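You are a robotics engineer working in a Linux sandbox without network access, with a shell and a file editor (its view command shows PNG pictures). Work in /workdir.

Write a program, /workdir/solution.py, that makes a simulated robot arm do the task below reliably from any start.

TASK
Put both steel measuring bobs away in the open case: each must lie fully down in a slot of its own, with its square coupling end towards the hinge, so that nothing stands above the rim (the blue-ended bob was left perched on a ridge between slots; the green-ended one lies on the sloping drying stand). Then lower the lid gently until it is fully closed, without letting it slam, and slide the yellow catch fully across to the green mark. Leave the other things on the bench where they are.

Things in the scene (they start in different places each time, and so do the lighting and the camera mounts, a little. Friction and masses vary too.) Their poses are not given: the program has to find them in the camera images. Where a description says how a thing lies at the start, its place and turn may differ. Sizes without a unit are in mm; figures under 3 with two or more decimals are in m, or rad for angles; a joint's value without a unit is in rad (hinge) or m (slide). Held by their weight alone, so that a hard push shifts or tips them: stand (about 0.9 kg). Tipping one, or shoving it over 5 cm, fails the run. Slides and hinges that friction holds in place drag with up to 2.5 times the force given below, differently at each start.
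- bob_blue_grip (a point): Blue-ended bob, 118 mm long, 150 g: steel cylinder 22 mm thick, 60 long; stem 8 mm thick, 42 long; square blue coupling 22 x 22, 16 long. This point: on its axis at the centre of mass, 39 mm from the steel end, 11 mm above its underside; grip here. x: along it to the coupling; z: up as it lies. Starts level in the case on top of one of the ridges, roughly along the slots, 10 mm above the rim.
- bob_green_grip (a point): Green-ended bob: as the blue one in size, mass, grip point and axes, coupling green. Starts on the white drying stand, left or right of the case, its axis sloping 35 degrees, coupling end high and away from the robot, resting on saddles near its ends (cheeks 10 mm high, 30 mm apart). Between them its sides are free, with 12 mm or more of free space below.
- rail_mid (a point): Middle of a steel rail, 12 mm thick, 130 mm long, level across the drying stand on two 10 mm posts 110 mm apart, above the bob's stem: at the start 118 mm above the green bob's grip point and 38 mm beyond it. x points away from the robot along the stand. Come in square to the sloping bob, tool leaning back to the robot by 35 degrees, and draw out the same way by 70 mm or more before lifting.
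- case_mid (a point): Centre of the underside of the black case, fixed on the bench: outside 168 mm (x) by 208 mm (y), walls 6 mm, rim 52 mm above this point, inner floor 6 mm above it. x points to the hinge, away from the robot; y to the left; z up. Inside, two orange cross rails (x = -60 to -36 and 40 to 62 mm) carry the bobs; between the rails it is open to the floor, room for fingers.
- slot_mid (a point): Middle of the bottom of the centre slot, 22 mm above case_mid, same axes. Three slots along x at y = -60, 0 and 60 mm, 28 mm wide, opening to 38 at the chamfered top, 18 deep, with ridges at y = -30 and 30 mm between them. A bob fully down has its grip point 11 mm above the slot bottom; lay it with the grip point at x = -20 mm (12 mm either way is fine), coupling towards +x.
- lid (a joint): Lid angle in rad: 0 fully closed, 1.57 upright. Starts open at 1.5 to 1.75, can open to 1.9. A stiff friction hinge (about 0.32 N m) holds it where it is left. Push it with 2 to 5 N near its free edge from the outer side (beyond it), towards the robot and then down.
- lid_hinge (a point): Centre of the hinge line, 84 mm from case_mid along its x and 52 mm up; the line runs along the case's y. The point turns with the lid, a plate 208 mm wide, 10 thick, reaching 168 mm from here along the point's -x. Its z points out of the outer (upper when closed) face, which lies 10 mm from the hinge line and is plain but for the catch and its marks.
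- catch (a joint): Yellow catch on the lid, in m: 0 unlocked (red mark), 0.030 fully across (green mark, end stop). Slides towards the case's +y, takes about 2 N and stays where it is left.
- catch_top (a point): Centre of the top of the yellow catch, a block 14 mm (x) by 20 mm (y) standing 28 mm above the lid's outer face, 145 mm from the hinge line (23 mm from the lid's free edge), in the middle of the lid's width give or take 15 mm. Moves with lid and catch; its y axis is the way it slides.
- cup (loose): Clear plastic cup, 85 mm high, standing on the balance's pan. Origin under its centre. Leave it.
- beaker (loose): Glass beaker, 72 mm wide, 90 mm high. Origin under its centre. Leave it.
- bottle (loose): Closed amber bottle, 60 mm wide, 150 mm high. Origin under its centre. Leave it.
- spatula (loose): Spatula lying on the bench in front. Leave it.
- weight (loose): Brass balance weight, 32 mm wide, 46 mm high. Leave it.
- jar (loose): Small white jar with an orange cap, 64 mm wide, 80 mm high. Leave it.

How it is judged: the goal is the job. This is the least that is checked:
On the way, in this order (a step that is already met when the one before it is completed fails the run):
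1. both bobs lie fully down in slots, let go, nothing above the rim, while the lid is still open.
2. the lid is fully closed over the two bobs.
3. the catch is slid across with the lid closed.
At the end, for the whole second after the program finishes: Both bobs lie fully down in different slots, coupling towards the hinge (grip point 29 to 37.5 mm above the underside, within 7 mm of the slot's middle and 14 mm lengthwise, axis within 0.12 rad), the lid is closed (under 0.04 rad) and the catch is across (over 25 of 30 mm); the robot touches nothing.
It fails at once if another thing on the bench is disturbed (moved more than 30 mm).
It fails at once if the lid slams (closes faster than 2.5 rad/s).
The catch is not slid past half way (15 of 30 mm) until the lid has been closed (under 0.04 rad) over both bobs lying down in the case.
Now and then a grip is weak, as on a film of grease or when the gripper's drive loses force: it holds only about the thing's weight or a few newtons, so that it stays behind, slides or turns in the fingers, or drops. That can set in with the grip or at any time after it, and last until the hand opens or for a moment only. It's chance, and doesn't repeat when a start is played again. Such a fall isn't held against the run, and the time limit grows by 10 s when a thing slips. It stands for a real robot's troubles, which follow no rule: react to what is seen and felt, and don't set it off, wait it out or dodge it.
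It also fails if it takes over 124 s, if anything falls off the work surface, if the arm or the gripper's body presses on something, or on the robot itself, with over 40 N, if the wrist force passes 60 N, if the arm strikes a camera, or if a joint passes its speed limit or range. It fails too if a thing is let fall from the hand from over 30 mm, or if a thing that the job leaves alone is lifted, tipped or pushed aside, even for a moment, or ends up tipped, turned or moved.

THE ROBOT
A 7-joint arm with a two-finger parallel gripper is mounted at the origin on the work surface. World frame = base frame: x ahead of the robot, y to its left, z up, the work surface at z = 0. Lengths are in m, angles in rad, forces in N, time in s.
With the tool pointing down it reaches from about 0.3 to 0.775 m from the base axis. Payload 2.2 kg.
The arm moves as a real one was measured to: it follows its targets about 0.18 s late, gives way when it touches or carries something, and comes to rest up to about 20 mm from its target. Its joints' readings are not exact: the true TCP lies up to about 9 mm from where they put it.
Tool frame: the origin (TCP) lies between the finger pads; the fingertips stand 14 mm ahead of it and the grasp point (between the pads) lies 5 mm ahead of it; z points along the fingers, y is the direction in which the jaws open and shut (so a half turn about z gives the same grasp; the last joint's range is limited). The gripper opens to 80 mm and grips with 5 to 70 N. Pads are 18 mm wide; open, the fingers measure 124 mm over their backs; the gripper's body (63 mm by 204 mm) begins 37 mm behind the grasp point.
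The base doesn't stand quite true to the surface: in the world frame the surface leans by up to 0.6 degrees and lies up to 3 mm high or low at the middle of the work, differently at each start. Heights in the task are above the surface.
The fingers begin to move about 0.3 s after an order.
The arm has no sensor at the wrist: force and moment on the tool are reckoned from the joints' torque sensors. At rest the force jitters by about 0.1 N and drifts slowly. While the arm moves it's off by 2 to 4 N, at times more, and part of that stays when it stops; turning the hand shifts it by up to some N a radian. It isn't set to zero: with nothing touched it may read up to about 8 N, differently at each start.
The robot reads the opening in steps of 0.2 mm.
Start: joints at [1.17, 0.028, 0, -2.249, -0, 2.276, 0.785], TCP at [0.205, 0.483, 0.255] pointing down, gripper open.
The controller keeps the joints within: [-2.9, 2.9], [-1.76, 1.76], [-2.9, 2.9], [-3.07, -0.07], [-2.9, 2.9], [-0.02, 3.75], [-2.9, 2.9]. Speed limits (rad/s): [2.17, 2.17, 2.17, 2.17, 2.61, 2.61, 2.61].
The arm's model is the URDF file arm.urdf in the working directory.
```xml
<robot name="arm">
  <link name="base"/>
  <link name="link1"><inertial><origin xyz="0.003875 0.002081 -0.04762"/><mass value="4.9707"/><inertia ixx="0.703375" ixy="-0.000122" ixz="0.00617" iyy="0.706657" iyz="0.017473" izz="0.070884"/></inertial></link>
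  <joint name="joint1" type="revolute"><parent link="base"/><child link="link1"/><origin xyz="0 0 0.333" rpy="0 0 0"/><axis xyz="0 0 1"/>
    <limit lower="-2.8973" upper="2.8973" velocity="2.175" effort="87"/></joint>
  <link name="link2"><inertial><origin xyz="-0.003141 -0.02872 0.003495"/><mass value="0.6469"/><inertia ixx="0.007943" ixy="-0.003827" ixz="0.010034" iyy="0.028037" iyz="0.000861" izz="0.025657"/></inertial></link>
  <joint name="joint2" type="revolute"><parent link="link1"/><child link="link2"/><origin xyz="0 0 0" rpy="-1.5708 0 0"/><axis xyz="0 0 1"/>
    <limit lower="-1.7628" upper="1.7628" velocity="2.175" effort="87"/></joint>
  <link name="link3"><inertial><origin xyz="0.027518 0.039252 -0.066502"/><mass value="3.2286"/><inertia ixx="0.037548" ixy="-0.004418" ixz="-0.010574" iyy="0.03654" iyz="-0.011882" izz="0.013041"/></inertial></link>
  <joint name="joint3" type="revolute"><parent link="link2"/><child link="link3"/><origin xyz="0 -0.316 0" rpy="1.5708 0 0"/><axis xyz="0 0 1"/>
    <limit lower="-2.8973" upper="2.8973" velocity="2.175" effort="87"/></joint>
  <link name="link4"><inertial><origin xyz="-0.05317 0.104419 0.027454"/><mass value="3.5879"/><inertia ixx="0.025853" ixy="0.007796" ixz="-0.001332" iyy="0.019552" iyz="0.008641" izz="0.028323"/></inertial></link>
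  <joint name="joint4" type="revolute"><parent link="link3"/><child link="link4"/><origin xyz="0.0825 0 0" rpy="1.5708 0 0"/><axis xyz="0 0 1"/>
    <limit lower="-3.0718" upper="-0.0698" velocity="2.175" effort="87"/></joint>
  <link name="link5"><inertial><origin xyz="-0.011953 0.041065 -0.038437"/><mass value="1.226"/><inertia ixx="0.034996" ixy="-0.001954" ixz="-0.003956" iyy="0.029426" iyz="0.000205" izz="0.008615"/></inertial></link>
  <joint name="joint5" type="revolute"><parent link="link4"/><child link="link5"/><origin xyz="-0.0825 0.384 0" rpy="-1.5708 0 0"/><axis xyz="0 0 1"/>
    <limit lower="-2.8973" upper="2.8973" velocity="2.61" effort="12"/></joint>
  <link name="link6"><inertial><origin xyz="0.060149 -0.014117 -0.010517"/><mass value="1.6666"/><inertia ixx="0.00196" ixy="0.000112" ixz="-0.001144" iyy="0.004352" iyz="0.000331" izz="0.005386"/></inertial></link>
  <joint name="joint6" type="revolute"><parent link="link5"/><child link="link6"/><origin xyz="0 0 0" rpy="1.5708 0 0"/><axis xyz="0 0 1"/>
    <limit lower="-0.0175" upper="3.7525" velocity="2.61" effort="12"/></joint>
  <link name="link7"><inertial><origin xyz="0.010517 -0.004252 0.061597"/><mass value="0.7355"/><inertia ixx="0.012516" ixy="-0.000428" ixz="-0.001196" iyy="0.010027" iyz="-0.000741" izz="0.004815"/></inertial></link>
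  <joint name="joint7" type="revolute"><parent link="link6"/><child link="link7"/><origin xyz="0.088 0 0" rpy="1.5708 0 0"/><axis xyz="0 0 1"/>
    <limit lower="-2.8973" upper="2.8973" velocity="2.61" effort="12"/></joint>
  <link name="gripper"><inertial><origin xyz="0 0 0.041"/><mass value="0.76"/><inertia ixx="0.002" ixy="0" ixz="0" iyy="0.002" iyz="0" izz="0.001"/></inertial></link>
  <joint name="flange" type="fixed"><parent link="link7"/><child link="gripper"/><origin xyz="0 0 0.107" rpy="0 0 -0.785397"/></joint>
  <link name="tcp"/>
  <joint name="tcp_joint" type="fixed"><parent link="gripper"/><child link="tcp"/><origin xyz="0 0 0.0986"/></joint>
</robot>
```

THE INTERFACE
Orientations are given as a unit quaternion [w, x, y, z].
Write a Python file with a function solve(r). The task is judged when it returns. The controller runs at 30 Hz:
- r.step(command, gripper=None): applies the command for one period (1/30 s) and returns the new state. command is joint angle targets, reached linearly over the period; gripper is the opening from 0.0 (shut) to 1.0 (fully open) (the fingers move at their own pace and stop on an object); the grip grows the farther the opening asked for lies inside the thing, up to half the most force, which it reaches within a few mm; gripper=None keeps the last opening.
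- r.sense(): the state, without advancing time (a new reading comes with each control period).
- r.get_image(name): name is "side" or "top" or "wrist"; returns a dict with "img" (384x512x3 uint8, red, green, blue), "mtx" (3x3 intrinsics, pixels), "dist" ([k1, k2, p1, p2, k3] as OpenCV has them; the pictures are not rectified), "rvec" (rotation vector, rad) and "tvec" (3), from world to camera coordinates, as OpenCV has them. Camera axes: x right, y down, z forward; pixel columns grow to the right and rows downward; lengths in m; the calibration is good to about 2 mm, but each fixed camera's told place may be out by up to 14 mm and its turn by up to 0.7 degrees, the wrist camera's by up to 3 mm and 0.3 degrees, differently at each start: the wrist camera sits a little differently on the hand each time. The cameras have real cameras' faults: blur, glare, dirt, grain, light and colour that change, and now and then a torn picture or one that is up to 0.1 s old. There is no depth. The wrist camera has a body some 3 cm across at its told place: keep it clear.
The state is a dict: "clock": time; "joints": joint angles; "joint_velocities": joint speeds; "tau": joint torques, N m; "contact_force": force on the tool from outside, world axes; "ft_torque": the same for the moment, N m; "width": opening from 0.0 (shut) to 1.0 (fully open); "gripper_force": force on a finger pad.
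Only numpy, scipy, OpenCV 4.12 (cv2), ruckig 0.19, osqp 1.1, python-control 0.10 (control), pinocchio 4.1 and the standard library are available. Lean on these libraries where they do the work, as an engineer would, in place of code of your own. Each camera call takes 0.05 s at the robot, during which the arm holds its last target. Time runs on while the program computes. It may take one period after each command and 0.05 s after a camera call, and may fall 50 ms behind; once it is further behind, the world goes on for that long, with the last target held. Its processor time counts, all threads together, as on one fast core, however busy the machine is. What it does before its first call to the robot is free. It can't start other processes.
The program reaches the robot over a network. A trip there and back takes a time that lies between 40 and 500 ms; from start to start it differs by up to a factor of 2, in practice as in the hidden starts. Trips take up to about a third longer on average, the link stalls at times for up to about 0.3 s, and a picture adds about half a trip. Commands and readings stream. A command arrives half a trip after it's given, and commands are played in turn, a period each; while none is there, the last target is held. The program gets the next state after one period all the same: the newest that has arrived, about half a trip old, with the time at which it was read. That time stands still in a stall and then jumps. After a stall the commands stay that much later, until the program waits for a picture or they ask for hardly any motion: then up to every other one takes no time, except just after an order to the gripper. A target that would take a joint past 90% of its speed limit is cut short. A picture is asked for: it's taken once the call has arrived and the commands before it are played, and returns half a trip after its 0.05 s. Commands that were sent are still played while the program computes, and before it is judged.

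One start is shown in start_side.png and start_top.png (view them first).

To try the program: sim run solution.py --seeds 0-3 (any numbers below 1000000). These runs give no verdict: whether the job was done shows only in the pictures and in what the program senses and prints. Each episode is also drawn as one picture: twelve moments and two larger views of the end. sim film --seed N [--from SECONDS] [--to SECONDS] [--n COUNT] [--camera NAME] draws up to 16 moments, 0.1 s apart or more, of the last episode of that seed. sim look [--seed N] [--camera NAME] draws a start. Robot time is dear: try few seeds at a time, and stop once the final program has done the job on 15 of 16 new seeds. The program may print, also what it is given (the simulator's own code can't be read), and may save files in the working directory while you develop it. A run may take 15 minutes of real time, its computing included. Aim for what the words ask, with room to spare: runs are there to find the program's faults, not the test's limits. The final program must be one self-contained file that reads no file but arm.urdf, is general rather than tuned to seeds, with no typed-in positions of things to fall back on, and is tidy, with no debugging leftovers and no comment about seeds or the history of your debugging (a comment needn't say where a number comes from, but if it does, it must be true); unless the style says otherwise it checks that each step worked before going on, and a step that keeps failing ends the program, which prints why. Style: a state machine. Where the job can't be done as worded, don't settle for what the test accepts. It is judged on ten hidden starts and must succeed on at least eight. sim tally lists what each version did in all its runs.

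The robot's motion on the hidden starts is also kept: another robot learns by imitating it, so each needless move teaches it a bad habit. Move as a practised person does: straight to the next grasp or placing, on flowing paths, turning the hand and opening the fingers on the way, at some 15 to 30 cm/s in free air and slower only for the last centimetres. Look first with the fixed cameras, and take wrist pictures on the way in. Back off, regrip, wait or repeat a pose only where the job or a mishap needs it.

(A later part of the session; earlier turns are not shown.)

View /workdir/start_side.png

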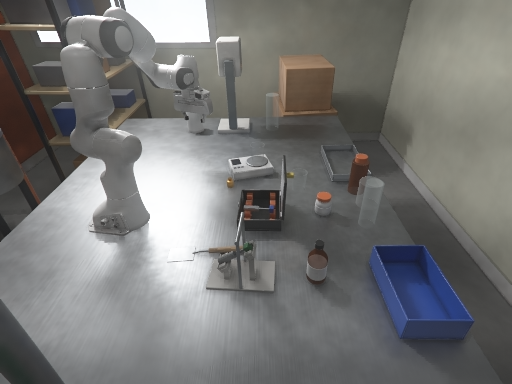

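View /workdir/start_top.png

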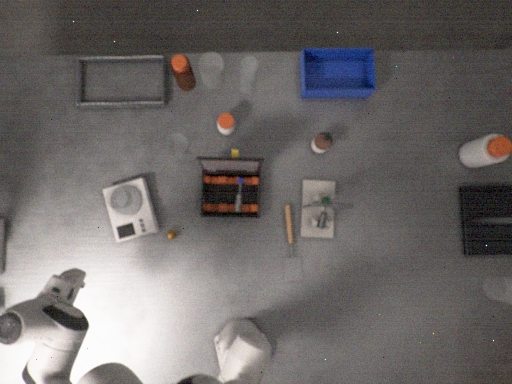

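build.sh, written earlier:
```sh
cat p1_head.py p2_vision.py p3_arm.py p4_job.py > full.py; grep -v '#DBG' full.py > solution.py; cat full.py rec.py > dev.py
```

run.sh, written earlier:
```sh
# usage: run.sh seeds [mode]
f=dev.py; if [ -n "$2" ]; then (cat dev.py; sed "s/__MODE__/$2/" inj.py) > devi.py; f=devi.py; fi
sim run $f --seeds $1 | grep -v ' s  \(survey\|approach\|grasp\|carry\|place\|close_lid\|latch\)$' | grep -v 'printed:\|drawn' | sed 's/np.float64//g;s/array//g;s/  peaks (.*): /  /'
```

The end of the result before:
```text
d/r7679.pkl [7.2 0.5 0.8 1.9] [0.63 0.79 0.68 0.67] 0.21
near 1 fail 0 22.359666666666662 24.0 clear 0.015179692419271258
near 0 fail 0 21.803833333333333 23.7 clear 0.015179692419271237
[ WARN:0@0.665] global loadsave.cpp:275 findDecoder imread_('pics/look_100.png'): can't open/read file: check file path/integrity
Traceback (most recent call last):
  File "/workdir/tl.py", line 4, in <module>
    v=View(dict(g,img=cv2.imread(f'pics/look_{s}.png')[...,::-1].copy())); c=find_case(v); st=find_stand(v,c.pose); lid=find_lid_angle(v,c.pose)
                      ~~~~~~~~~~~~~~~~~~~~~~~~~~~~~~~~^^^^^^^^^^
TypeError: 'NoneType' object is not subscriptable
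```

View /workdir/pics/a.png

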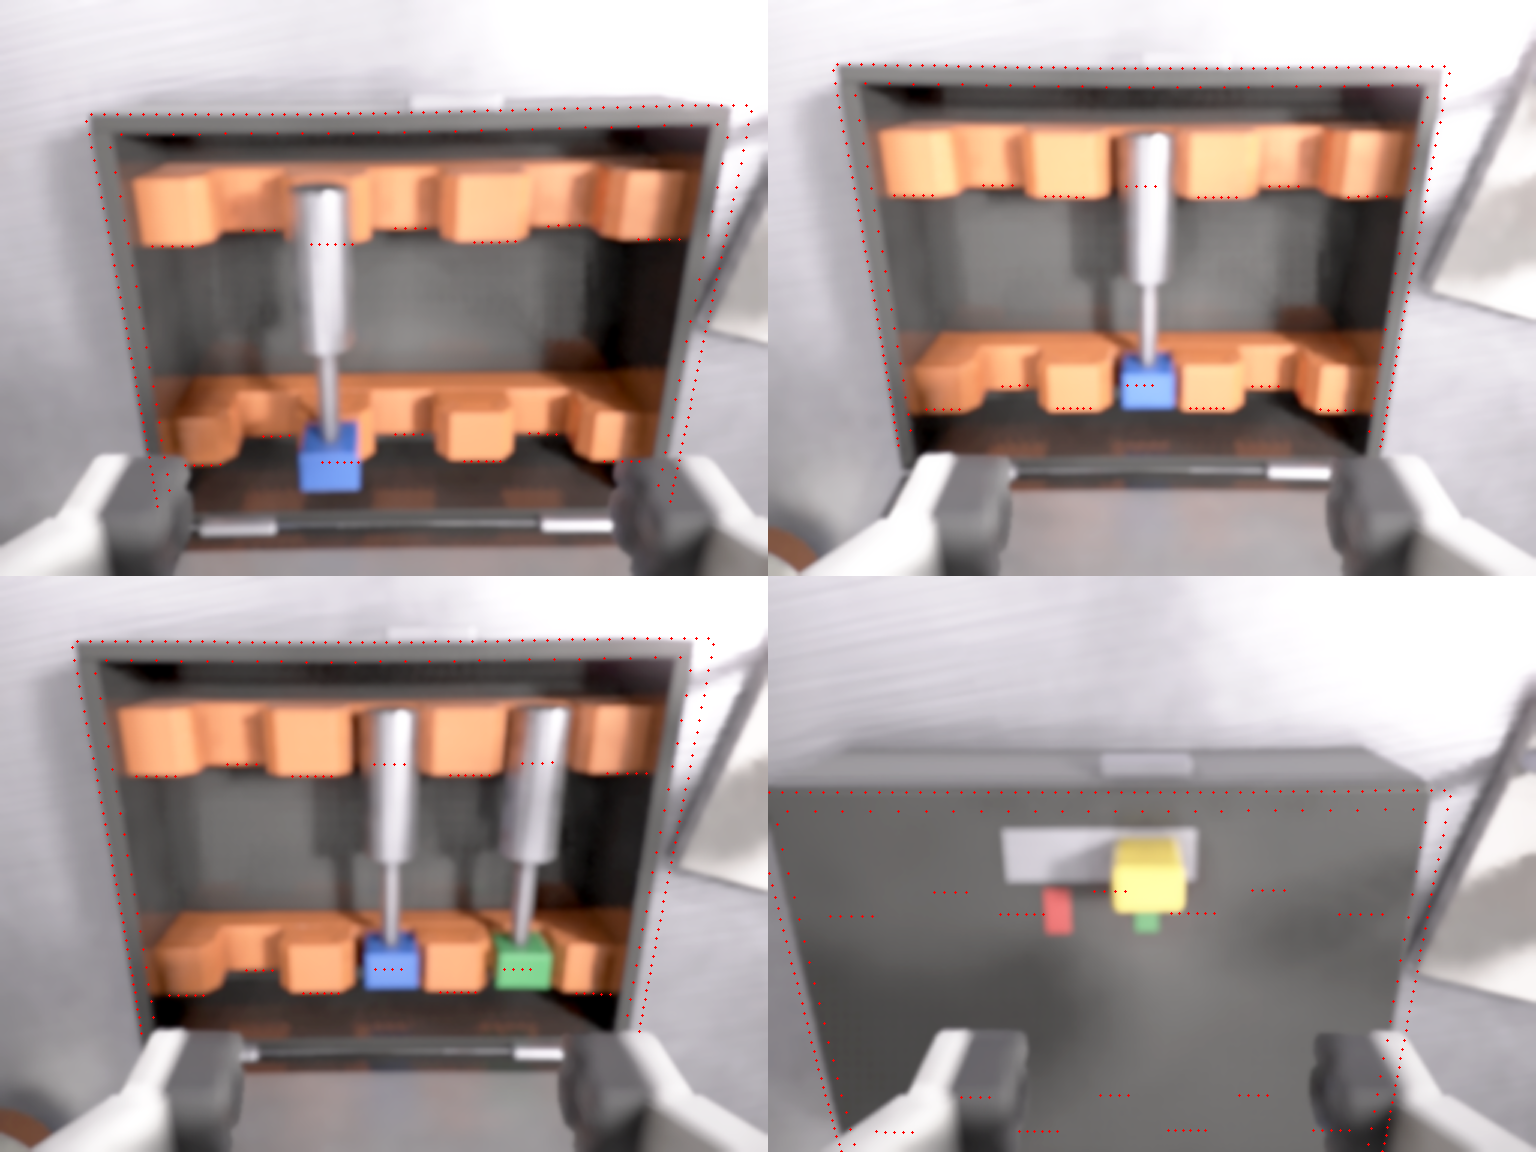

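```bash
cd /workdir && sh build.sh; cat run.sh; cat solution.py
```

```bash
cd /workdir && sim look --seed 100 --camera top; ls pics | head -50; sim tally | tail -30
```

```text
# usage: run.sh seeds [mode]
f=dev.py; if [ -n "$2" ]; then (cat dev.py; sed "s/__MODE__/$2/" inj.py) > devi.py; f=devi.py; fi
sim run $f --seeds $1 | grep -v ' s  \(survey\|approach\|grasp\|carry\|place\|close_lid\|latch\)$' | grep -v 'printed:\|drawn' | sed 's/np.float64//g;s/array//g;s/  peaks (.*): /  /'
"""Put two measuring bobs away in their case, close the lid and slide the catch.

The top camera gives the rough layout, and the wrist camera fits edge models of
the case, the stand and the bobs on the way in. Job is the state machine.

A pose is [x, y, z, yaw, pitch] in the world; positive pitch raises the x axis.
For the hand it is that of the grasp point, z up along the fingers, so that
positive pitch leans the tool back; the camera is on its FAR or its NEAR side.
"""
import copy
import functools
from collections import Counter, deque, namedtuple

import cv2
import numpy as np
import pinocchio as pin
from scipy.interpolate import CubicSpline
from scipy.linalg import block_diag, solveh_banded
from scipy.ndimage import maximum_filter1d, uniform_filter1d

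cv2.setNumThreads(1)

DT = 1 / 30

# Bob, in its own frame.
BOB_RADIUS, STEM_RADIUS = 0.011, 0.004
STEEL_END, SHOULDER, NECK, BOB_TIP = -0.039, 0.021, 0.063, 0.079
COUPLING = np.array([0.071, 0.0, 0.0])

# Case, in its own frame.
CASE_X, CASE_Y, RIM, WALL = 0.084, 0.104, 0.052, 0.006
RAILS = ((-0.060, -0.036), (0.040, 0.062))
SLOT_BOTTOM, RIDGE_TOP, SLOT_PITCH = 0.022, 0.040, 0.060
SEAT_X, SEAT_Z = -0.020, SLOT_BOTTOM + BOB_RADIUS
LID_LENGTH, LID_THICKNESS, LID_WIDEST = 0.168, 0.010, 1.78
CATCH_RADIUS, CATCH_HEIGHT, CATCH_HALF, CATCH_Y = 0.145, 0.028, 0.010, 0.015

# Stand, level and with its origin at the green bob's grip point.
SLOPE = np.radians(35)
RAIL_X, RAIL_Z, RAIL_HALF, POST_Y = 0.038, 0.118, 0.065, 0.055
# Measured in wrist pictures.
STAND_HEIGHT, PLATE_Z = 0.087, -0.075
PLATE_X, PLATE_Y = (-0.069, 0.137), 0.060

# Hand, with its origin at the grasp point.
GRASP_AHEAD, TIP_AHEAD, PAD_HALF, FULL_OPENING = 0.005, 0.009, 0.009, 0.080
FAR, NEAR = 1, -1
CAMERA_BOX = np.array([[0.062, -0.012, 0.068], [0.094, 0.020, 0.100]])
HELD_BOX = np.array([[-0.045, -0.011, -0.025], [0.080, 0.011, 0.018]])
FINGER_BOXES = np.array([[[-0.010, 0, -TIP_AHEAD], [0.010, 0.015, 0.015]],   # from the pad outwards
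                         [[-0.011, 0, 0.015], [0.011, 0.021, 0.037]]])
BODY_BOXES = np.array([[[-0.032, -0.102, 0.037], [0.032, 0.102, 0.110]],
                       [[-0.060, -0.060, 0.110], [0.060, 0.060, 0.300]]])
# With the camera on the far side the hand leans back a little from square to a
# bob, which keeps the camera off the lid and off the stand's rail.
CASE_LEAN, STAND_LEAN = 0.17, 0.13


def rotation(yaw, pitch):
    """Rotation matrices for scalar or array angles."""
    cy, sy, cp, sp = np.cos(yaw), np.sin(yaw), np.cos(pitch), np.sin(pitch)
    rows = [cy * cp, -sy, -cy * sp, sy * cp, cy, -sy * sp, sp, 0 * sp, cp]
    return np.stack(rows, -1).reshape(np.shape(yaw) + (3, 3))


def to_world(pose, points):
    """Points of a body's frame in the world, for one pose or an array of them."""
    turn = np.swapaxes(rotation(pose[..., 3], pose[..., 4]), -1, -2)
    origin = pose[..., :3] if pose.ndim == 1 else pose[:, None, :3]
    return np.asarray(points) @ turn + origin


def to_local(pose, points):
    return (np.asarray(points) - pose[:3]) @ rotation(pose[3], pose[4])


def offset(pose, x=0.0, y=0.0, z=0.0, pitch=None):
    """The pose shifted along its own axes, optionally with another pitch."""
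    return np.r_[to_world(pose, [x, y, z]), pose[3], pose[4] if pitch is None else pitch]


def raised(pose, height):
    return pose + [0, 0, height, 0, 0]


def distance(a, b):
    return np.linalg.norm(a[:3] - b[:3])


def wrap(angle):
    return (angle + np.pi) % (2 * np.pi) - np.pi


def grid(*axes):
    return np.stack(np.meshgrid(*axes, indexing="ij"), -1).reshape(-1, len(axes))


# ---------------------------------------------------------------- pictures

class View:
    """One calibrated picture with its colour and edge maps."""

    def __init__(self, shot):
        self.mtx = np.array(shot["mtx"], float)
        self.dist = np.array(shot["dist"], float).ravel()
        self.turn = cv2.Rodrigues(np.array(shot["rvec"], float))[0]
        self.centre = -self.turn.T @ np.ravel(shot["tvec"])
        self.colour = functools.cache(self.colour)
        self.show(cv2.GaussianBlur(cv2.medianBlur(shot["img"], 3).astype(np.float32), (0, 0), 0.8))

    def show(self, image):
        self.image = image
        tones = cv2.log(image + 25)
        gx = cv2.Sobel(tones, -1, 1, 0, scale=1 / 8)
        gy = cv2.Sobel(tones, -1, 0, 1, scale=1 / 8)
        xx, yy, xy = gx * gx, gy * gy, gx * gy
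        if image.ndim == 3:
            xx, yy, xy = (cv2.transform(m, np.full((1, 3), 1 / 3)) for m in (xx, yy, xy))
        energy = xx + yy
        energy += 6 * np.median(energy[::4, ::4]) + 5e-5
        # Edge direction as a doubled angle, of length 1 for a clear edge and 0 for none.
        field = cv2.merge([(xx - yy) / energy, 2 * xy / energy])
        self.edges = functools.cache(lambda blur: cv2.GaussianBlur(field, (0, 0), blur))

    def filtered(self, image):
        """The same view showing another image."""
        view = copy.copy(self)
        view.show(image)
        return view

    def project(self, points):
        """Pixels of world points; those far outside the field of view stay outside."""
        p = (np.asarray(points) - self.centre) @ self.turn.T
        depth = np.maximum(p[..., 2], 1e-3)
        x, y = p[..., 0] / depth, p[..., 1] / depth
        k1, k2, p1, p2, k3 = self.dist
        r = np.minimum(x * x + y * y, 1.0)
        gain = 1 + r * (k1 + r * (k2 + r * k3))
        u = x * gain + 2 * p1 * x * y + p2 * (r + 2 * x * x)
        v = y * gain + 2 * p2 * x * y + p1 * (r + 2 * y * y)
        return np.stack([self.mtx[0, 0] * u + self.mtx[0, 2], self.mtx[1, 1] * v + self.mtx[1, 2]], -1)

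    def at_height(self, pixel, z):
        """The points at height z that are seen in a pixel."""
        xy = cv2.undistortPoints(np.array(pixel, float).reshape(1, 1, 2), self.mtx, self.dist)
        ray = self.turn.T @ np.r_[xy.ravel(), 1.0]
        return self.centre + np.multiply.outer((z - self.centre[2]) / ray[2], ray)

    def sees(self, pixels, margin=3):
        h, w = self.image.shape[:2]
        return ((pixels >= margin) & (pixels < np.array([w, h]) - margin)).all(-1)

    def colour(self, name):
        """How strongly each pixel shows a colour: 0 for grey, about 0.5 for pure."""
        grey = np.median(self.image[::8, ::8].reshape(-1, 3), 0) + 10
        r, g, b = cv2.split(cv2.transform(self.image, np.diag(grey.mean() / grey)))
        if name == "orange":
            excess = np.minimum(r - b, 3 * (r - g) + 0.1 * r)
        elif name == "yellow":
            excess = np.minimum(r, g) - b - np.abs(r - g)
        elif name == "green":
            excess = g - np.maximum(r, b)
        else:
            excess = np.minimum(b - r, 3 * (b - g) + 0.1 * b)
        return np.maximum(excess / (cv2.max(cv2.max(r, g), b) + 25), 0)

    def blob(self, name, corners, size):
        """Centre pixel of the best patch of a colour in a region of the world, or None."""
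        scale = self.mtx[0, 0] / np.linalg.norm(corners.mean(0) - self.centre)
        strength = self.colour(name)
        region = np.zeros(strength.shape, np.uint8)
        cv2.fillConvexPoly(region, cv2.convexHull(np.clip(self.project(corners), -4000, 4000).astype(np.int32)), 1)
        width = max(int(0.5 * size * scale), 2) | 1
        _, peak, _, where = cv2.minMaxLoc(cv2.blur(strength, (width, width)), region)
        if peak < 0.10:
            return None
        _, labels, _, centres = cv2.connectedComponentsWithStats((strength > 0.55 * peak).astype(np.uint8))
        label = labels[where[1], where[0]]
        return centres[label] if label else np.array(where, float)


def sample(image, pixels):
    """Bilinear look-up at a 2-D array of pixels, 0 outside the picture."""
    return cv2.remap(image, pixels.astype(np.float32), None, cv2.INTER_LINEAR)


# Edge models: functions of the eye's place in the body's frame that return the
# visible edges as pairs of neighbouring points, shape (n, 2, 3).

def line(a, b, spacing=0.004):
    a, b = np.array(a, float), np.array(b, float)
    length = np.linalg.norm(b - a)
    count = max(int(length / spacing), 2)
    points = a + np.outer((np.arange(count) + 0.5) / count, b - a)
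    return np.stack([points, points + 0.001 * (b - a) / length], 1)


def cylinder(a, b, radius, eye, spacing=0.004):
    """The two outlines of a cylinder."""
    a, b = np.array(a, float), np.array(b, float)
    side = np.cross(b - a, eye - a)
    side *= radius / np.linalg.norm(side)
    return [line(a + s * side, b + s * side, spacing) for s in (-1, 1)]


def end_face(x, radius, eye, outward):
    """The part of a round end's rim, on the x axis, that lies on the outline."""
    towards = np.arctan2(eye[1], eye[2])
    if (eye[0] - x) * outward > 0:
        towards += np.pi
    angle = towards + np.linspace(-1.0, 1.0, 10)[:, None] + [0.0, 0.05]
    return np.stack([x + 0 * angle, radius * np.sin(angle), radius * np.cos(angle)], -1)


def block(low, high, eye, spacing=0.002):
    """The outline of a box."""
    bounds = np.array([low, high], float)
    facing = np.array([eye < bounds[0], eye > bounds[1]])
    edges = []
    for along, i, j in ((0, 1, 2), (1, 2, 0), (2, 0, 1)):
        for si, sj in ((0, 0), (0, 1), (1, 0), (1, 1)):
            if facing[si, i] != facing[sj, j]:
                ends = bounds.copy()
                ends[:, i], ends[:, j] = bounds[si, i], bounds[sj, j]
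                edges.append(line(*ends, spacing))
    return edges


def steel_model(eye):
    return np.concatenate(
        cylinder([STEEL_END, 0, 0], [SHOULDER, 0, 0], BOB_RADIUS - 0.001, eye, 0.003)
        + cylinder([SHOULDER + 0.004, 0, 0], [NECK - 0.004, 0, 0], STEM_RADIUS - 0.0005, eye, 0.003)
        + [end_face(STEEL_END, BOB_RADIUS, eye, -1), end_face(SHOULDER, BOB_RADIUS, eye, 1)])


def coupling_model(eye):
    return np.concatenate(block([NECK, -BOB_RADIUS, -BOB_RADIUS], [BOB_TIP, BOB_RADIUS, BOB_RADIUS], eye))


def bob_cues(view, colour):
    """A bob's coupling is fitted on a map of its colour, its steel on the picture itself."""
    return [(view.filtered(300 * np.clip(view.colour(colour), 0.03, 0.25)), coupling_model), (view, steel_model)]


def stand_frame_model(eye):
    (x0, x1), y, z = PLATE_X, PLATE_Y, PLATE_Z
    edges = [line([x0, -y, z], [x0, y, z], 0.008), line([x1, -y, z], [x1, y, z], 0.008)]
    for s in (-1, 1):
        edges.append(line([x0, s * y, z], [x1, s * y, z], 0.01))
        edges += cylinder([RAIL_X, s * POST_Y, z], [RAIL_X, s * POST_Y, RAIL_Z], 0.005, eye, 0.01)
    edges += cylinder([RAIL_X, -RAIL_HALF, RAIL_Z], [RAIL_X, RAIL_HALF, RAIL_Z], 0.006, eye, 0.008)
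    return np.concatenate(edges)


def stand_model(eye):
    """The stand with the green bob on it."""
    slope = np.array([0, 0, 0, 0, SLOPE])
    bob = [to_world(slope, model(to_local(slope, eye))) for model in (steel_model, coupling_model)]
    return np.concatenate([stand_frame_model(eye)] + bob)


def case_model(eye):
    """The rim and the outlines of the rails."""
    edges = []
    for x, y, spacing in ((CASE_X, CASE_Y, 0.004), (CASE_X - WALL, CASE_Y - WALL, 0.008)):
        edges.append(line([-x, -y, RIM], [-x, y, RIM], spacing))
        edges += [line([-x, s * y, RIM], [x - 0.01, s * y, RIM], spacing) for s in (-1, 1)]
    for x0, x1 in RAILS:
        hidden = x0 if eye[0] > x0 else x1
        for middle in (-0.088, -0.030, 0.030, 0.088):
            edges.append(line([hidden, middle - 0.009, RIDGE_TOP], [hidden, middle + 0.009, RIDGE_TOP], 0.003))
        for middle in (-SLOT_PITCH, 0, SLOT_PITCH):
            edges.append(line([hidden, middle - 0.008, SLOT_BOTTOM], [hidden, middle + 0.008, SLOT_BOTTOM]))
    return np.concatenate(edges)


def model_edges(view, model, pose):
    return model(to_local(pose, view.centre))


def edge_scores(view, edges, poses, blur):
    """For each pose, how well the picture's edges follow the model's, up to 1."""
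    pixels = view.project(to_world(poses, edges.reshape(-1, 3)))
    at = pixels[:, ::2]
    tx, ty = np.moveaxis(pixels[:, 1::2] - at, -1, 0)
    seen = sample(view.edges(blur), at)
    agreement = ((ty * ty - tx * tx) * seen[..., 0] - 2 * tx * ty * seen[..., 1]) / (tx * tx + ty * ty + 1e-9)
    return agreement.sum(1) / np.maximum(view.sees(at, 0).sum(1), 0.3 * len(edges))


def edge_offsets(view, edges, pose, reach):
    """For each model point: its normal in the picture, and the distance to the
    likeliest edge along it, with a weight."""
    pixels = view.project(to_world(pose, edges))
    at, tangent = pixels[:, 0], pixels[:, 1] - pixels[:, 0]
    tangent /= np.linalg.norm(tangent, axis=1, keepdims=True) + 1e-9
    normal = tangent[:, ::-1] * [1, -1]
    steps = np.arange(-reach - 2, reach + 3)
    across = at[:, None] + steps[:, None] * normal[:, None]
    profile = sum(sample(view.image, across + k * tangent[:, None]) for k in (-2, 0, 2)) / 3
    profile = np.atleast_3d(profile)
    change = np.sqrt(((profile[:, 2:] - profile[:, :-2]) ** 2).mean(2))
    slope = change / (profile.mean((1, 2))[:, None] + 25)
    before, here, after = slope[:, :-2], slope[:, 1:-1], slope[:, 2:]
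    merit = here / (here + 0.09) * ((here >= before) & (here > after)) * np.exp(-(steps[2:-2] / reach) ** 2)
    pick = np.arange(len(at)), merit.argmax(1)
    fraction = 0.5 * (after - before)[pick] / np.maximum((2 * here - before - after)[pick], 1e-6)
    weight = merit[pick] * view.sees(at, reach + 3)
    return normal, steps[2:-2][pick[1]] + np.clip(fraction, -0.5, 0.5), weight


Fit = namedtuple("Fit", "pose score")


def refine(cues, pose, spread, reaches):
    """Robust least-squares fit of a pose to cues, which are pairs of view and model.
    spread is how far each coordinate is expected to lie from the first guess."""
    guess, spread = pose, np.maximum(spread, 1e-6)
    probes = np.vstack([np.zeros(5), 1e-4 * np.eye(5)])
    for reach in reaches:
        rows, gaps, weights = [], [], []
        for view, model in cues:
            edges = model_edges(view, model, pose)
            normal, gap, weight = edge_offsets(view, edges, pose, reach)
            moved = view.project(to_world(pose + probes, edges[:, 0]))
            rows.append(np.einsum("pnk,nk->np", moved[1:] - moved[0], normal) / 1e-4)
            gaps.append(gap)
            weights.append(weight)
        rows, gaps, weights = map(np.concatenate, (rows, gaps, weights))
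        step = np.zeros(5)
        for _ in range(4):
            w = 0.1 * weights / (1 + ((gaps - rows @ step) / (0.4 * reach)) ** 2)
            step = np.linalg.solve(rows.T * w @ rows + np.diag(spread ** -2),
                                   rows.T * w @ gaps + (guess - pose) / spread ** 2)
        pose = pose + step
    return Fit(pose, np.mean([edge_scores(v, model_edges(v, model, pose), pose[None], 1.0)[0] for v, model in cues]))
< truncated lines 340-889 >
...ers open on the way."""
        arm, obstacles = self.arm, self.obstacles(low=False)
        way_out, self.way_out = self.way_out, []
        start = way_out[-1][0] if way_out else arm.pose
        share = np.linspace(0, 1, 21)[:, None]
        change = goal - start
        arches = grid([0, -0.03, -0.06], [0, 0.25 * change[1]], [0, 0.03, 0.06, 0.1, 0.15], [0], [0, -0.6 * abs(change[4])])
        arches = arches[np.argsort(abs(arches) @ [1.5, 0.6, 1, 0, 0.05], kind="stable")]
        wanted = min(0.033, clearance(np.array([start, goal]), obstacles, arm.side, WIDE, arm.holding) - 0.003)

        def arcs():
            """The roomy arcs, flattest first, then the tighter ones."""
            tight = []
            for arch in arches:
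                arc = start + share * change + np.sin(np.pi * share) * arch
                room = clearance(arc, obstacles, arm.side, WIDE, arm.holding)
                if room >= wanted:
                    yield arc
                elif room >= 0.5 * wanted:
                    tight.append((room, arc))
            yield from (arc for _, arc in sorted(tight, key=lambda entry: -entry[0]))

        plans = []
        for arc in arcs():
            path = smooth_path(arm.pose, [*way_out, *[(pose, FAST) for pose in arc[1:]], *way_in])
            if (table := arm.plan(path, then)) is not None:
                plans.append(table)
                if len(table) < 1.25 * len(path) or len(plans) == 3:
                    break
        if not plans:
            raise Failure(f"there is no clear way to {goal.round(3)}")
        begin, before = arm.pose, max(arm.opening, NARROW)

        def opening(pose, left):
            return max(WIDE, before) if distance(pose, begin) > 0.02 else before

        return arm.follow(min(plans, key=len), stop, fingers or opening)

    def turn_hand(self, side):
        """Have the camera on this side from the next move on."""
        before = self.arm.pose
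        self.arm.face(side)
        if abs(self.arm.pose[3] - before[3]) > 1:
            self.way_out = [(np.r_[pose[:3], self.arm.pose[3:]], speed) for pose, speed in self.way_out]

    def face_stand(self):
        """The last joint's range lets the hand lean over a stand on the left only with
        the camera on the near side, and over one on the right with it on the far side."""
        self.turn_hand(NEAR if self.stand[1] > 0 else FAR)

    def hover_over(self, bob):
        """Go above a bob, as low as there is room, turned as for gripping it."""
        side = self.arm.side
        grip = self.choose_grip(bob, [side, -side]) or plain_grip(np.r_[bob[:3], np.clip(wrap(bob[3]), -0.4, 0.4), 0], side)
        self.turn_hand(grip.side)
        obstacles = self.obstacles(low=False)
        poses = [raised(grip.pose, height) for height in (0.13, 0.17, 0.21, 0.25)]
        self.travel(max(poses, key=lambda pose: min(clearance(pose[None], obstacles, grip.side, WIDE), 0.025)))

    def jam_test(self, limit=16.0):
        """A test for having run into something from now on."""
        rest = self.arm.force()
        return lambda: np.linalg.norm(self.arm.force() - rest) > limit

    def hand_empty(self):
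        return self.arm.width() < 0.014

    def let_go(self, opening):
        self.arm.opening, self.arm.holding = opening, False
        if not self.arm.hold(2.5, lambda: self.arm.width() > 0.025):
            raise Failure("the fingers do not open")

    # States.

    def survey(self):
        """Find the case, its lid and the stand with the top camera."""
        view = View(self.arm.robot.get_image("top"))
        case = find_case(view)
        stand = find_stand(view, case.pose)
        if case.score < 0.3 or stand.score < 0.55:
            self.setback("the top camera does not show the case and the stand")
            return self.survey
        self.case, self.stand = case.pose, stand.pose
        self.lid_angle = find_lid_angle(view, self.case) or LID_WIDEST
        self.face_stand()
        return self.inspect

    def inspect(self):
        """Look into the case, see which bobs lie fully down, and choose what to do next."""
        self.travel(offset(self.case, -0.016, 0, 0.175, lean_for(self.arm.side)))
        view = self.arm.look()
        case = fit_case(view, self.case)
        if case.score < GOOD_CASE:
            self.setback("the wrist camera does not show the case")
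            return self.inspect
        self.case, self.slots, astray = case.pose, {}, {}
        for colour in sorted(self.fetched):
            bob = find_bob_on_rails(view, colour, self.case)
            if bob is None or bob.score < GOOD_BOB:
                astray[colour] = None
            elif (slot := self.slot_of(bob.pose)) is None:
                astray[colour] = bob.pose
            else:
                self.slots[colour] = slot
        if not astray:
            return self.close_lid if len(self.slots) == 2 else self.view_stand
        self.colour, self.bob = astray.popitem()
        if self.bob is None:
            self.bob = self.case
            unexpected = not self.setbacks[f"the {self.colour} bob slipped out"]
            first = self.setback(f"the {self.colour} bob is not on the rails") == 1
            return self.inspect if first and unexpected else self.seek
        if self.grip is not None:
            self.setback(f"the {self.colour} bob is not down in a slot")
        self.grip, self.look_again = self.choose_grip(self.bob, [self.arm.side]), self.inspect
        return self.approach if self.grip else self.seek

    def view_stand(self):
        """Come up to the green bob, square to its slope, and measure it."""
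        self.face_stand()
        side, slope = self.arm.side, [0, 0, 0, 0, SLOPE]
        self.colour, self.bob = "green", self.stand + slope
        grip = plain_grip(self.bob, side)
        self.travel(offset(self.bob, 0.015, 0, 0.11, grip.pose[4]), then=grip.pose)
        view = self.arm.look()
        stand = fit_stand(view, self.stand)
        if stand.score > GOOD_STAND:
            bob = refine(bob_cues(view, "green"), stand.pose + slope, [0.003, 0.003, 0.003, 0.05, 0.02], (6, 4, 3))
            if bob.score > GOOD_BOB:
                self.stand, self.bob = stand.pose, stand.pose + slope
                self.grip, self.look_again = plain_grip(self.bob, side), self.view_stand
                return self.approach
        return self.view_stand if self.setback("the green bob is not on its saddles") == 1 else self.seek

    def approach(self):
        """Come in square to the bob; the fingers are told to close just before arriving."""
        grip = self.grip
        near, last = (SLOW, TOUCH) if self.look_again == self.seek else (MEDIUM, SLOW)
        legs = [(grip.pose + 0.045 * grip.outward, 0.2), (grip.pose + 0.012 * grip.outward, near), (grip.pose, last)]
        if self.arm.move(legs, stop=self.jam_test(), fingers=lambda pose, left: grip.opening if left > 0.25 else 0.0):
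            return self.grasp
        self.setback(f"the hand is blocked on its way to the {self.colour} bob")
        return self.back_off

    def grasp(self):
        """Close the fingers and make sure that they hold the bob firmly."""
        arm = self.arm
        arm.opening = 0.0
        arm.hold(2.0, lambda: arm.width() < 0.023)
        arm.hold(0.5, lambda: arm.state["gripper_force"] > FIRM_GRIP or self.hand_empty())
        if self.hand_empty() or arm.width() > 0.032:
            self.setback(f"the fingers missed the {self.colour} bob")
            return self.back_off
        if arm.state["gripper_force"] < FIRM_GRIP:
            self.setback(f"the grip on the {self.colour} bob is weak")
            self.let_go(NARROW)
            return self.grasp
        arm.holding, arm.held_at = True, arm.measured()
        return self.place

    def back_off(self):
        """Open the fingers and leave the way the hand came, to look at the bob again."""
        self.let_go(self.grip.opening)
        self.way_out = [(self.arm.pose + 0.05 * self.grip.outward, MEDIUM)]
        return self.look_again

    def place(self):
        """Carry the bob to a free slot in one movement, lower it in and let go."""
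        arm, bob, grip, seat = self.arm, self.bob, self.grip, self.free_seat()
        goal = self.laying_pose(seat, grip.pose, bob)
        way_in = [(raised(goal, 0.018), 0.1), (raised(goal, 0.004), SLOW), (raised(goal, -0.004), TOUCH)]
        jammed = self.jam_test()

        def trouble():
            nonlocal jammed
            if distance(arm.pose, goal) > 0.07:  # the force reading drifts on a long way
                jammed = self.jam_test()
            return jammed() or self.hand_empty()

        def opening(pose, left):
            return 0.0 if left > 0.2 else NARROW

        if self.look_again == self.inspect:
            height = self.case[2] + RIDGE_TOP + BOB_RADIUS + 0.012
            hop = [(raised(grip.pose, height - bob[2]), 0.08), (raised(goal, height - seat[2]), 0.1)]
            arm.move(hop + way_in, stop=trouble, fingers=opening)
        else:
            self.way_out = [(grip.pose + 0.015 * grip.outward, 0.08), (grip.pose + 0.075 * grip.outward, 0.2),
                            (grip.pose + 0.11 * grip.outward - [0, 0, 0, 0, 0.13 * bob[4]], 0.2)]
            lean = lean_for(arm.side)
            self.travel(offset(seat, -0.1 * lean, 0, 0.075, 1.25 * lean), [(raised(goal, 0.04), MEDIUM)] + way_in,
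                        stop=trouble, fingers=opening)
        if self.hand_empty():
            return self.dropped
        self.let_go(NARROW)
        self.fetched.add(self.colour)
        self.way_out = [(raised(arm.pose, 0.045), MEDIUM)]
        return self.inspect

    def dropped(self):
        """The fingers have closed on nothing on the way: decide where to look."""
        self.setback(f"the {self.colour} bob slipped out")
        arm = self.arm
        self.let_go(NARROW)
        if arm.pose[2] < self.case[2] + 0.09:
            self.way_out = [(raised(arm.pose, 0.045), MEDIUM)]
        if distance(arm.held_at, self.bob) < 0.05:
            return self.look_again
        if (abs(to_local(self.case, arm.held_at[:3])[:2]) < [CASE_X, CASE_Y]).all():
            self.fetched.add(self.colour)
            return self.inspect
        self.bob = arm.held_at
        return self.seek

    def seek(self):
        """Find a stray bob from high above where it was last, then from close by."""
        arm, floor = self.arm, self.case[2]
        bench = grid([0.2, 0.78], [-0.6, 0.6], [floor, floor + 0.1])
        self.travel(np.r_[self.bob[0] - 0.03 * arm.side, self.bob[1], floor + 0.26, 0.0, 0.25 * arm.side])
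        views = [arm.look()]
        pixel = views[0].blob(self.colour, bench, 2 * BOB_RADIUS)
        if pixel is None:
            view = arm.look("top" if self.setback(f"the {self.colour} bob is out of sight") % 2 else "side")
            pixel = view.blob(self.colour, bench, 2 * BOB_RADIUS)
            if pixel is not None:
                self.bob = np.r_[view.at_height(pixel, floor + 0.02), 0, 0]
            return self.seek
        self.bob = find_bob(views, self.colour, pixel, floor).pose
        self.hover_over(offset(self.bob, pitch=0.0))
        views.append(arm.look())
        bob = find_bob(views, self.colour, pixel, floor)
        if bob.score < GOOD_STRAY:
            self.setback(f"it is not clear how the {self.colour} bob lies")
            return self.seek
        self.bob = bob.pose
        self.grip, self.look_again = self.choose_grip(self.bob, [arm.side, -arm.side]), self.seek
        if self.grip is None:
            self.setback(f"there is no room to grip the {self.colour} bob")
            return self.drag
        if self.grip.side != arm.side or abs(self.grip.pose[3] - arm.pose[3]) > 0.5:
            self.hover_over(self.bob)
        return self.approach

    def drag(self):
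        """Pull a bob that lies against something clear of it, under the closed fingertips."""
        arm, bob, obstacles = self.arm, self.bob, self.obstacles()
        on_top = offset(bob, z=BOB_RADIUS + TIP_AHEAD - 0.005)
        on_top[3] = arm.pose[3] + wrap(bob[3] - arm.pose[3])
        paths = [np.array([offset(on_top, y=way * y) for y in (0.004, 0.02, 0.04)]) for way in (-1, 1)]
        path = max(paths, key=lambda path: clearance(path, obstacles, arm.side, 0.0))
        if clearance(path, obstacles, arm.side, 0.0) < -0.002:
            raise Failure(f"the {self.colour} bob lies where the hand cannot get at it")
        arm.move([(raised(path[0], 0.05), MEDIUM), (raised(path[0], 0.012), SLOW), (path[0], TOUCH), (path[-1], SLOW)],
                 stop=self.jam_test(), fingers=lambda pose, left: 0.0)
        self.way_out = [(raised(arm.pose, 0.06), MEDIUM)]
        return self.seek

    def close_lid(self):
        """Reach over the lid and push it round its hinge until it is down."""
        arm, case = self.arm, self.case
        start = self.lid_angle + 0.12
        hook, shut = self.lid_pose(start), self.lid_pose(0.0)
        top = RIM + LID_LENGTH + TIP_AHEAD + 0.028
        edge = on_lid(self.lid_angle, LID_LENGTH, -LID_THICKNESS)[0]
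        legs = [(offset(case, edge - 0.065, -CATCH_Y, top, 0.6 * lean_for(arm.side)), FAST),
                (raised(hook, case[2] + top - hook[2]), 0.22), (hook, MEDIUM)]
        legs += [(self.lid_pose(angle), SLOW if angle > start - 0.15 or angle < 0.12 else MEDIUM)
                 for angle in np.linspace(start, 0.02, 25)[1:]]
        rest = arm.force()

        def pressed():
            return arm.measured()[2] < shut[2] + 0.003 and (arm.force() - rest)[2] > 6.0

        arm.move(legs + [(raised(shut, -0.011), TOUCH)], stop=self.jam_test(22.0), fingers=lambda pose, left: STRADDLE)
        while not arm.hold(0.8, pressed):
            self.setback("the lid does not close")
            arm.move([(raised(arm.pose, -0.004), TOUCH)])
        return self.latch

    def latch(self):
        """Slide the catch across with the inside of one finger, then look at it."""
        arm = self.arm
        start = raised(self.lid_pose(0.0), 0.007)
        end = offset(start, y=STRADDLE / 2 - CATCH_HALF + 2 * CATCH_Y)
        overtravel = 0.009 + 0.003 * self.setbacks["the catch is not across"]
        way_in = [(raised(start, 0.035), MEDIUM)] if arm.pose[2] > start[2] else []
        arm.move(way_in + [(start, 0.1), (offset(end, y=-0.004), SLOW), (offset(end, y=overtravel), 0.03),
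                           (offset(end, y=overtravel + 0.001), 0.005), (offset(end, 0, -0.008, 0.004), 0.1),
                           (offset(end, 0, -0.016, 0.07), MEDIUM)])
        catch = find_catch(arm.look(), self.case)
        if catch is None or catch < CATCH_Y - 0.003:
            self.setback("the catch is not across")
            return self.latch
        return None


def solve(r):
    try:
        Job(r).run()
    except Failure as reason:
        print(f"Stopped: {reason}")
```

```text
picture: /workdir/pics/look_74.png
a.png
b.png
film_18_0.png
film_18_1.png
film_20_0.png
film_20_1.png
film_28_2.png
film_28_3.png
film_28_4.png
film_28_5.png
film_28_6.png
film_28_7.png
film_28_8.png
film_28_9.png
film_34_10.png
film_34_11.png
film_34_12.png
film_34_13.png
film_34_14.png
film_34_15.png
film_36_16.png
film_36_17.png
film_38_18.png
film_38_19.png
film_42_16.png
film_42_17.png
film_42_18.png
film_42_19.png
film_43_18.png
film_44_16.png
film_46_20.png
film_46_21.png
film_48_22.png
film_48_23.png
look_1.png
look_10.png
look_11.png
look_12.png
look_13.png
look_14.png
look_15.png
look_16.png
look_17.png
look_18.png
look_19.png
look_2.png
look_20.png
look_21.png
look_22.png
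look_23.png
version 1, grab.py: 2 runs, on seeds 0-1; peak wrist force 0 N, highest fall 0 mm, largest shift of a thing to be left alone 0 mm
version 2, grab.py: 14 runs, on seeds 2-15; peak wrist force 0 N, highest fall 0 mm, largest shift of a thing to be left alone 0 mm
version 3, probe.py: 2 runs, on seeds 0-1; peak wrist force 3 N, highest fall 0 mm, largest shift of a thing to be left alone 0 mm
version 4, dev.py: 2 runs, on seeds 0-1; peak wrist force 23 N, highest fall 0 mm, largest shift of a thing to be left alone 0 mm
version 5, dev.py: 8 runs, on seeds 2-9; peak wrist force 16 N, highest fall 5 mm, largest shift of a thing to be left alone 0 mm
version 6, dev.py: 6 runs, on seeds 10-15; peak wrist force 14 N, highest fall 0 mm, largest shift of a thing to be left alone 0 mm
version 7, devi.py: 2 runs, on seeds 16-17; peak wrist force 7 N, highest fall 199 mm, largest shift of a thing to be left alone 0 mm
version 8, devi.py: 2 runs, on seeds 18-19; peak wrist force 8 N, highest fall 40 mm, largest shift of a thing to be left alone 0 mm
version 9, devi.py: 4 runs, on seeds 16-19; peak wrist force 11 N, highest fall 208 mm, largest shift of a thing to be left alone 0 mm
version 10, devi.py: 2 runs, on seeds 16,18; peak wrist force 34 N, highest fall 192 mm, largest shift of a thing to be left alone 16 mm
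version 11, devi.py: 2 runs, on seeds 20-21; peak wrist force 14 N, highest fall 1 mm, largest shift of a thing to be left alone 4 mm
version 12, devi.py: 2 runs, on seeds 22-23; peak wrist force 11 N, highest fall 0 mm, largest shift of a thing to be left alone 0 mm
The program as it stands hasn't run.
```

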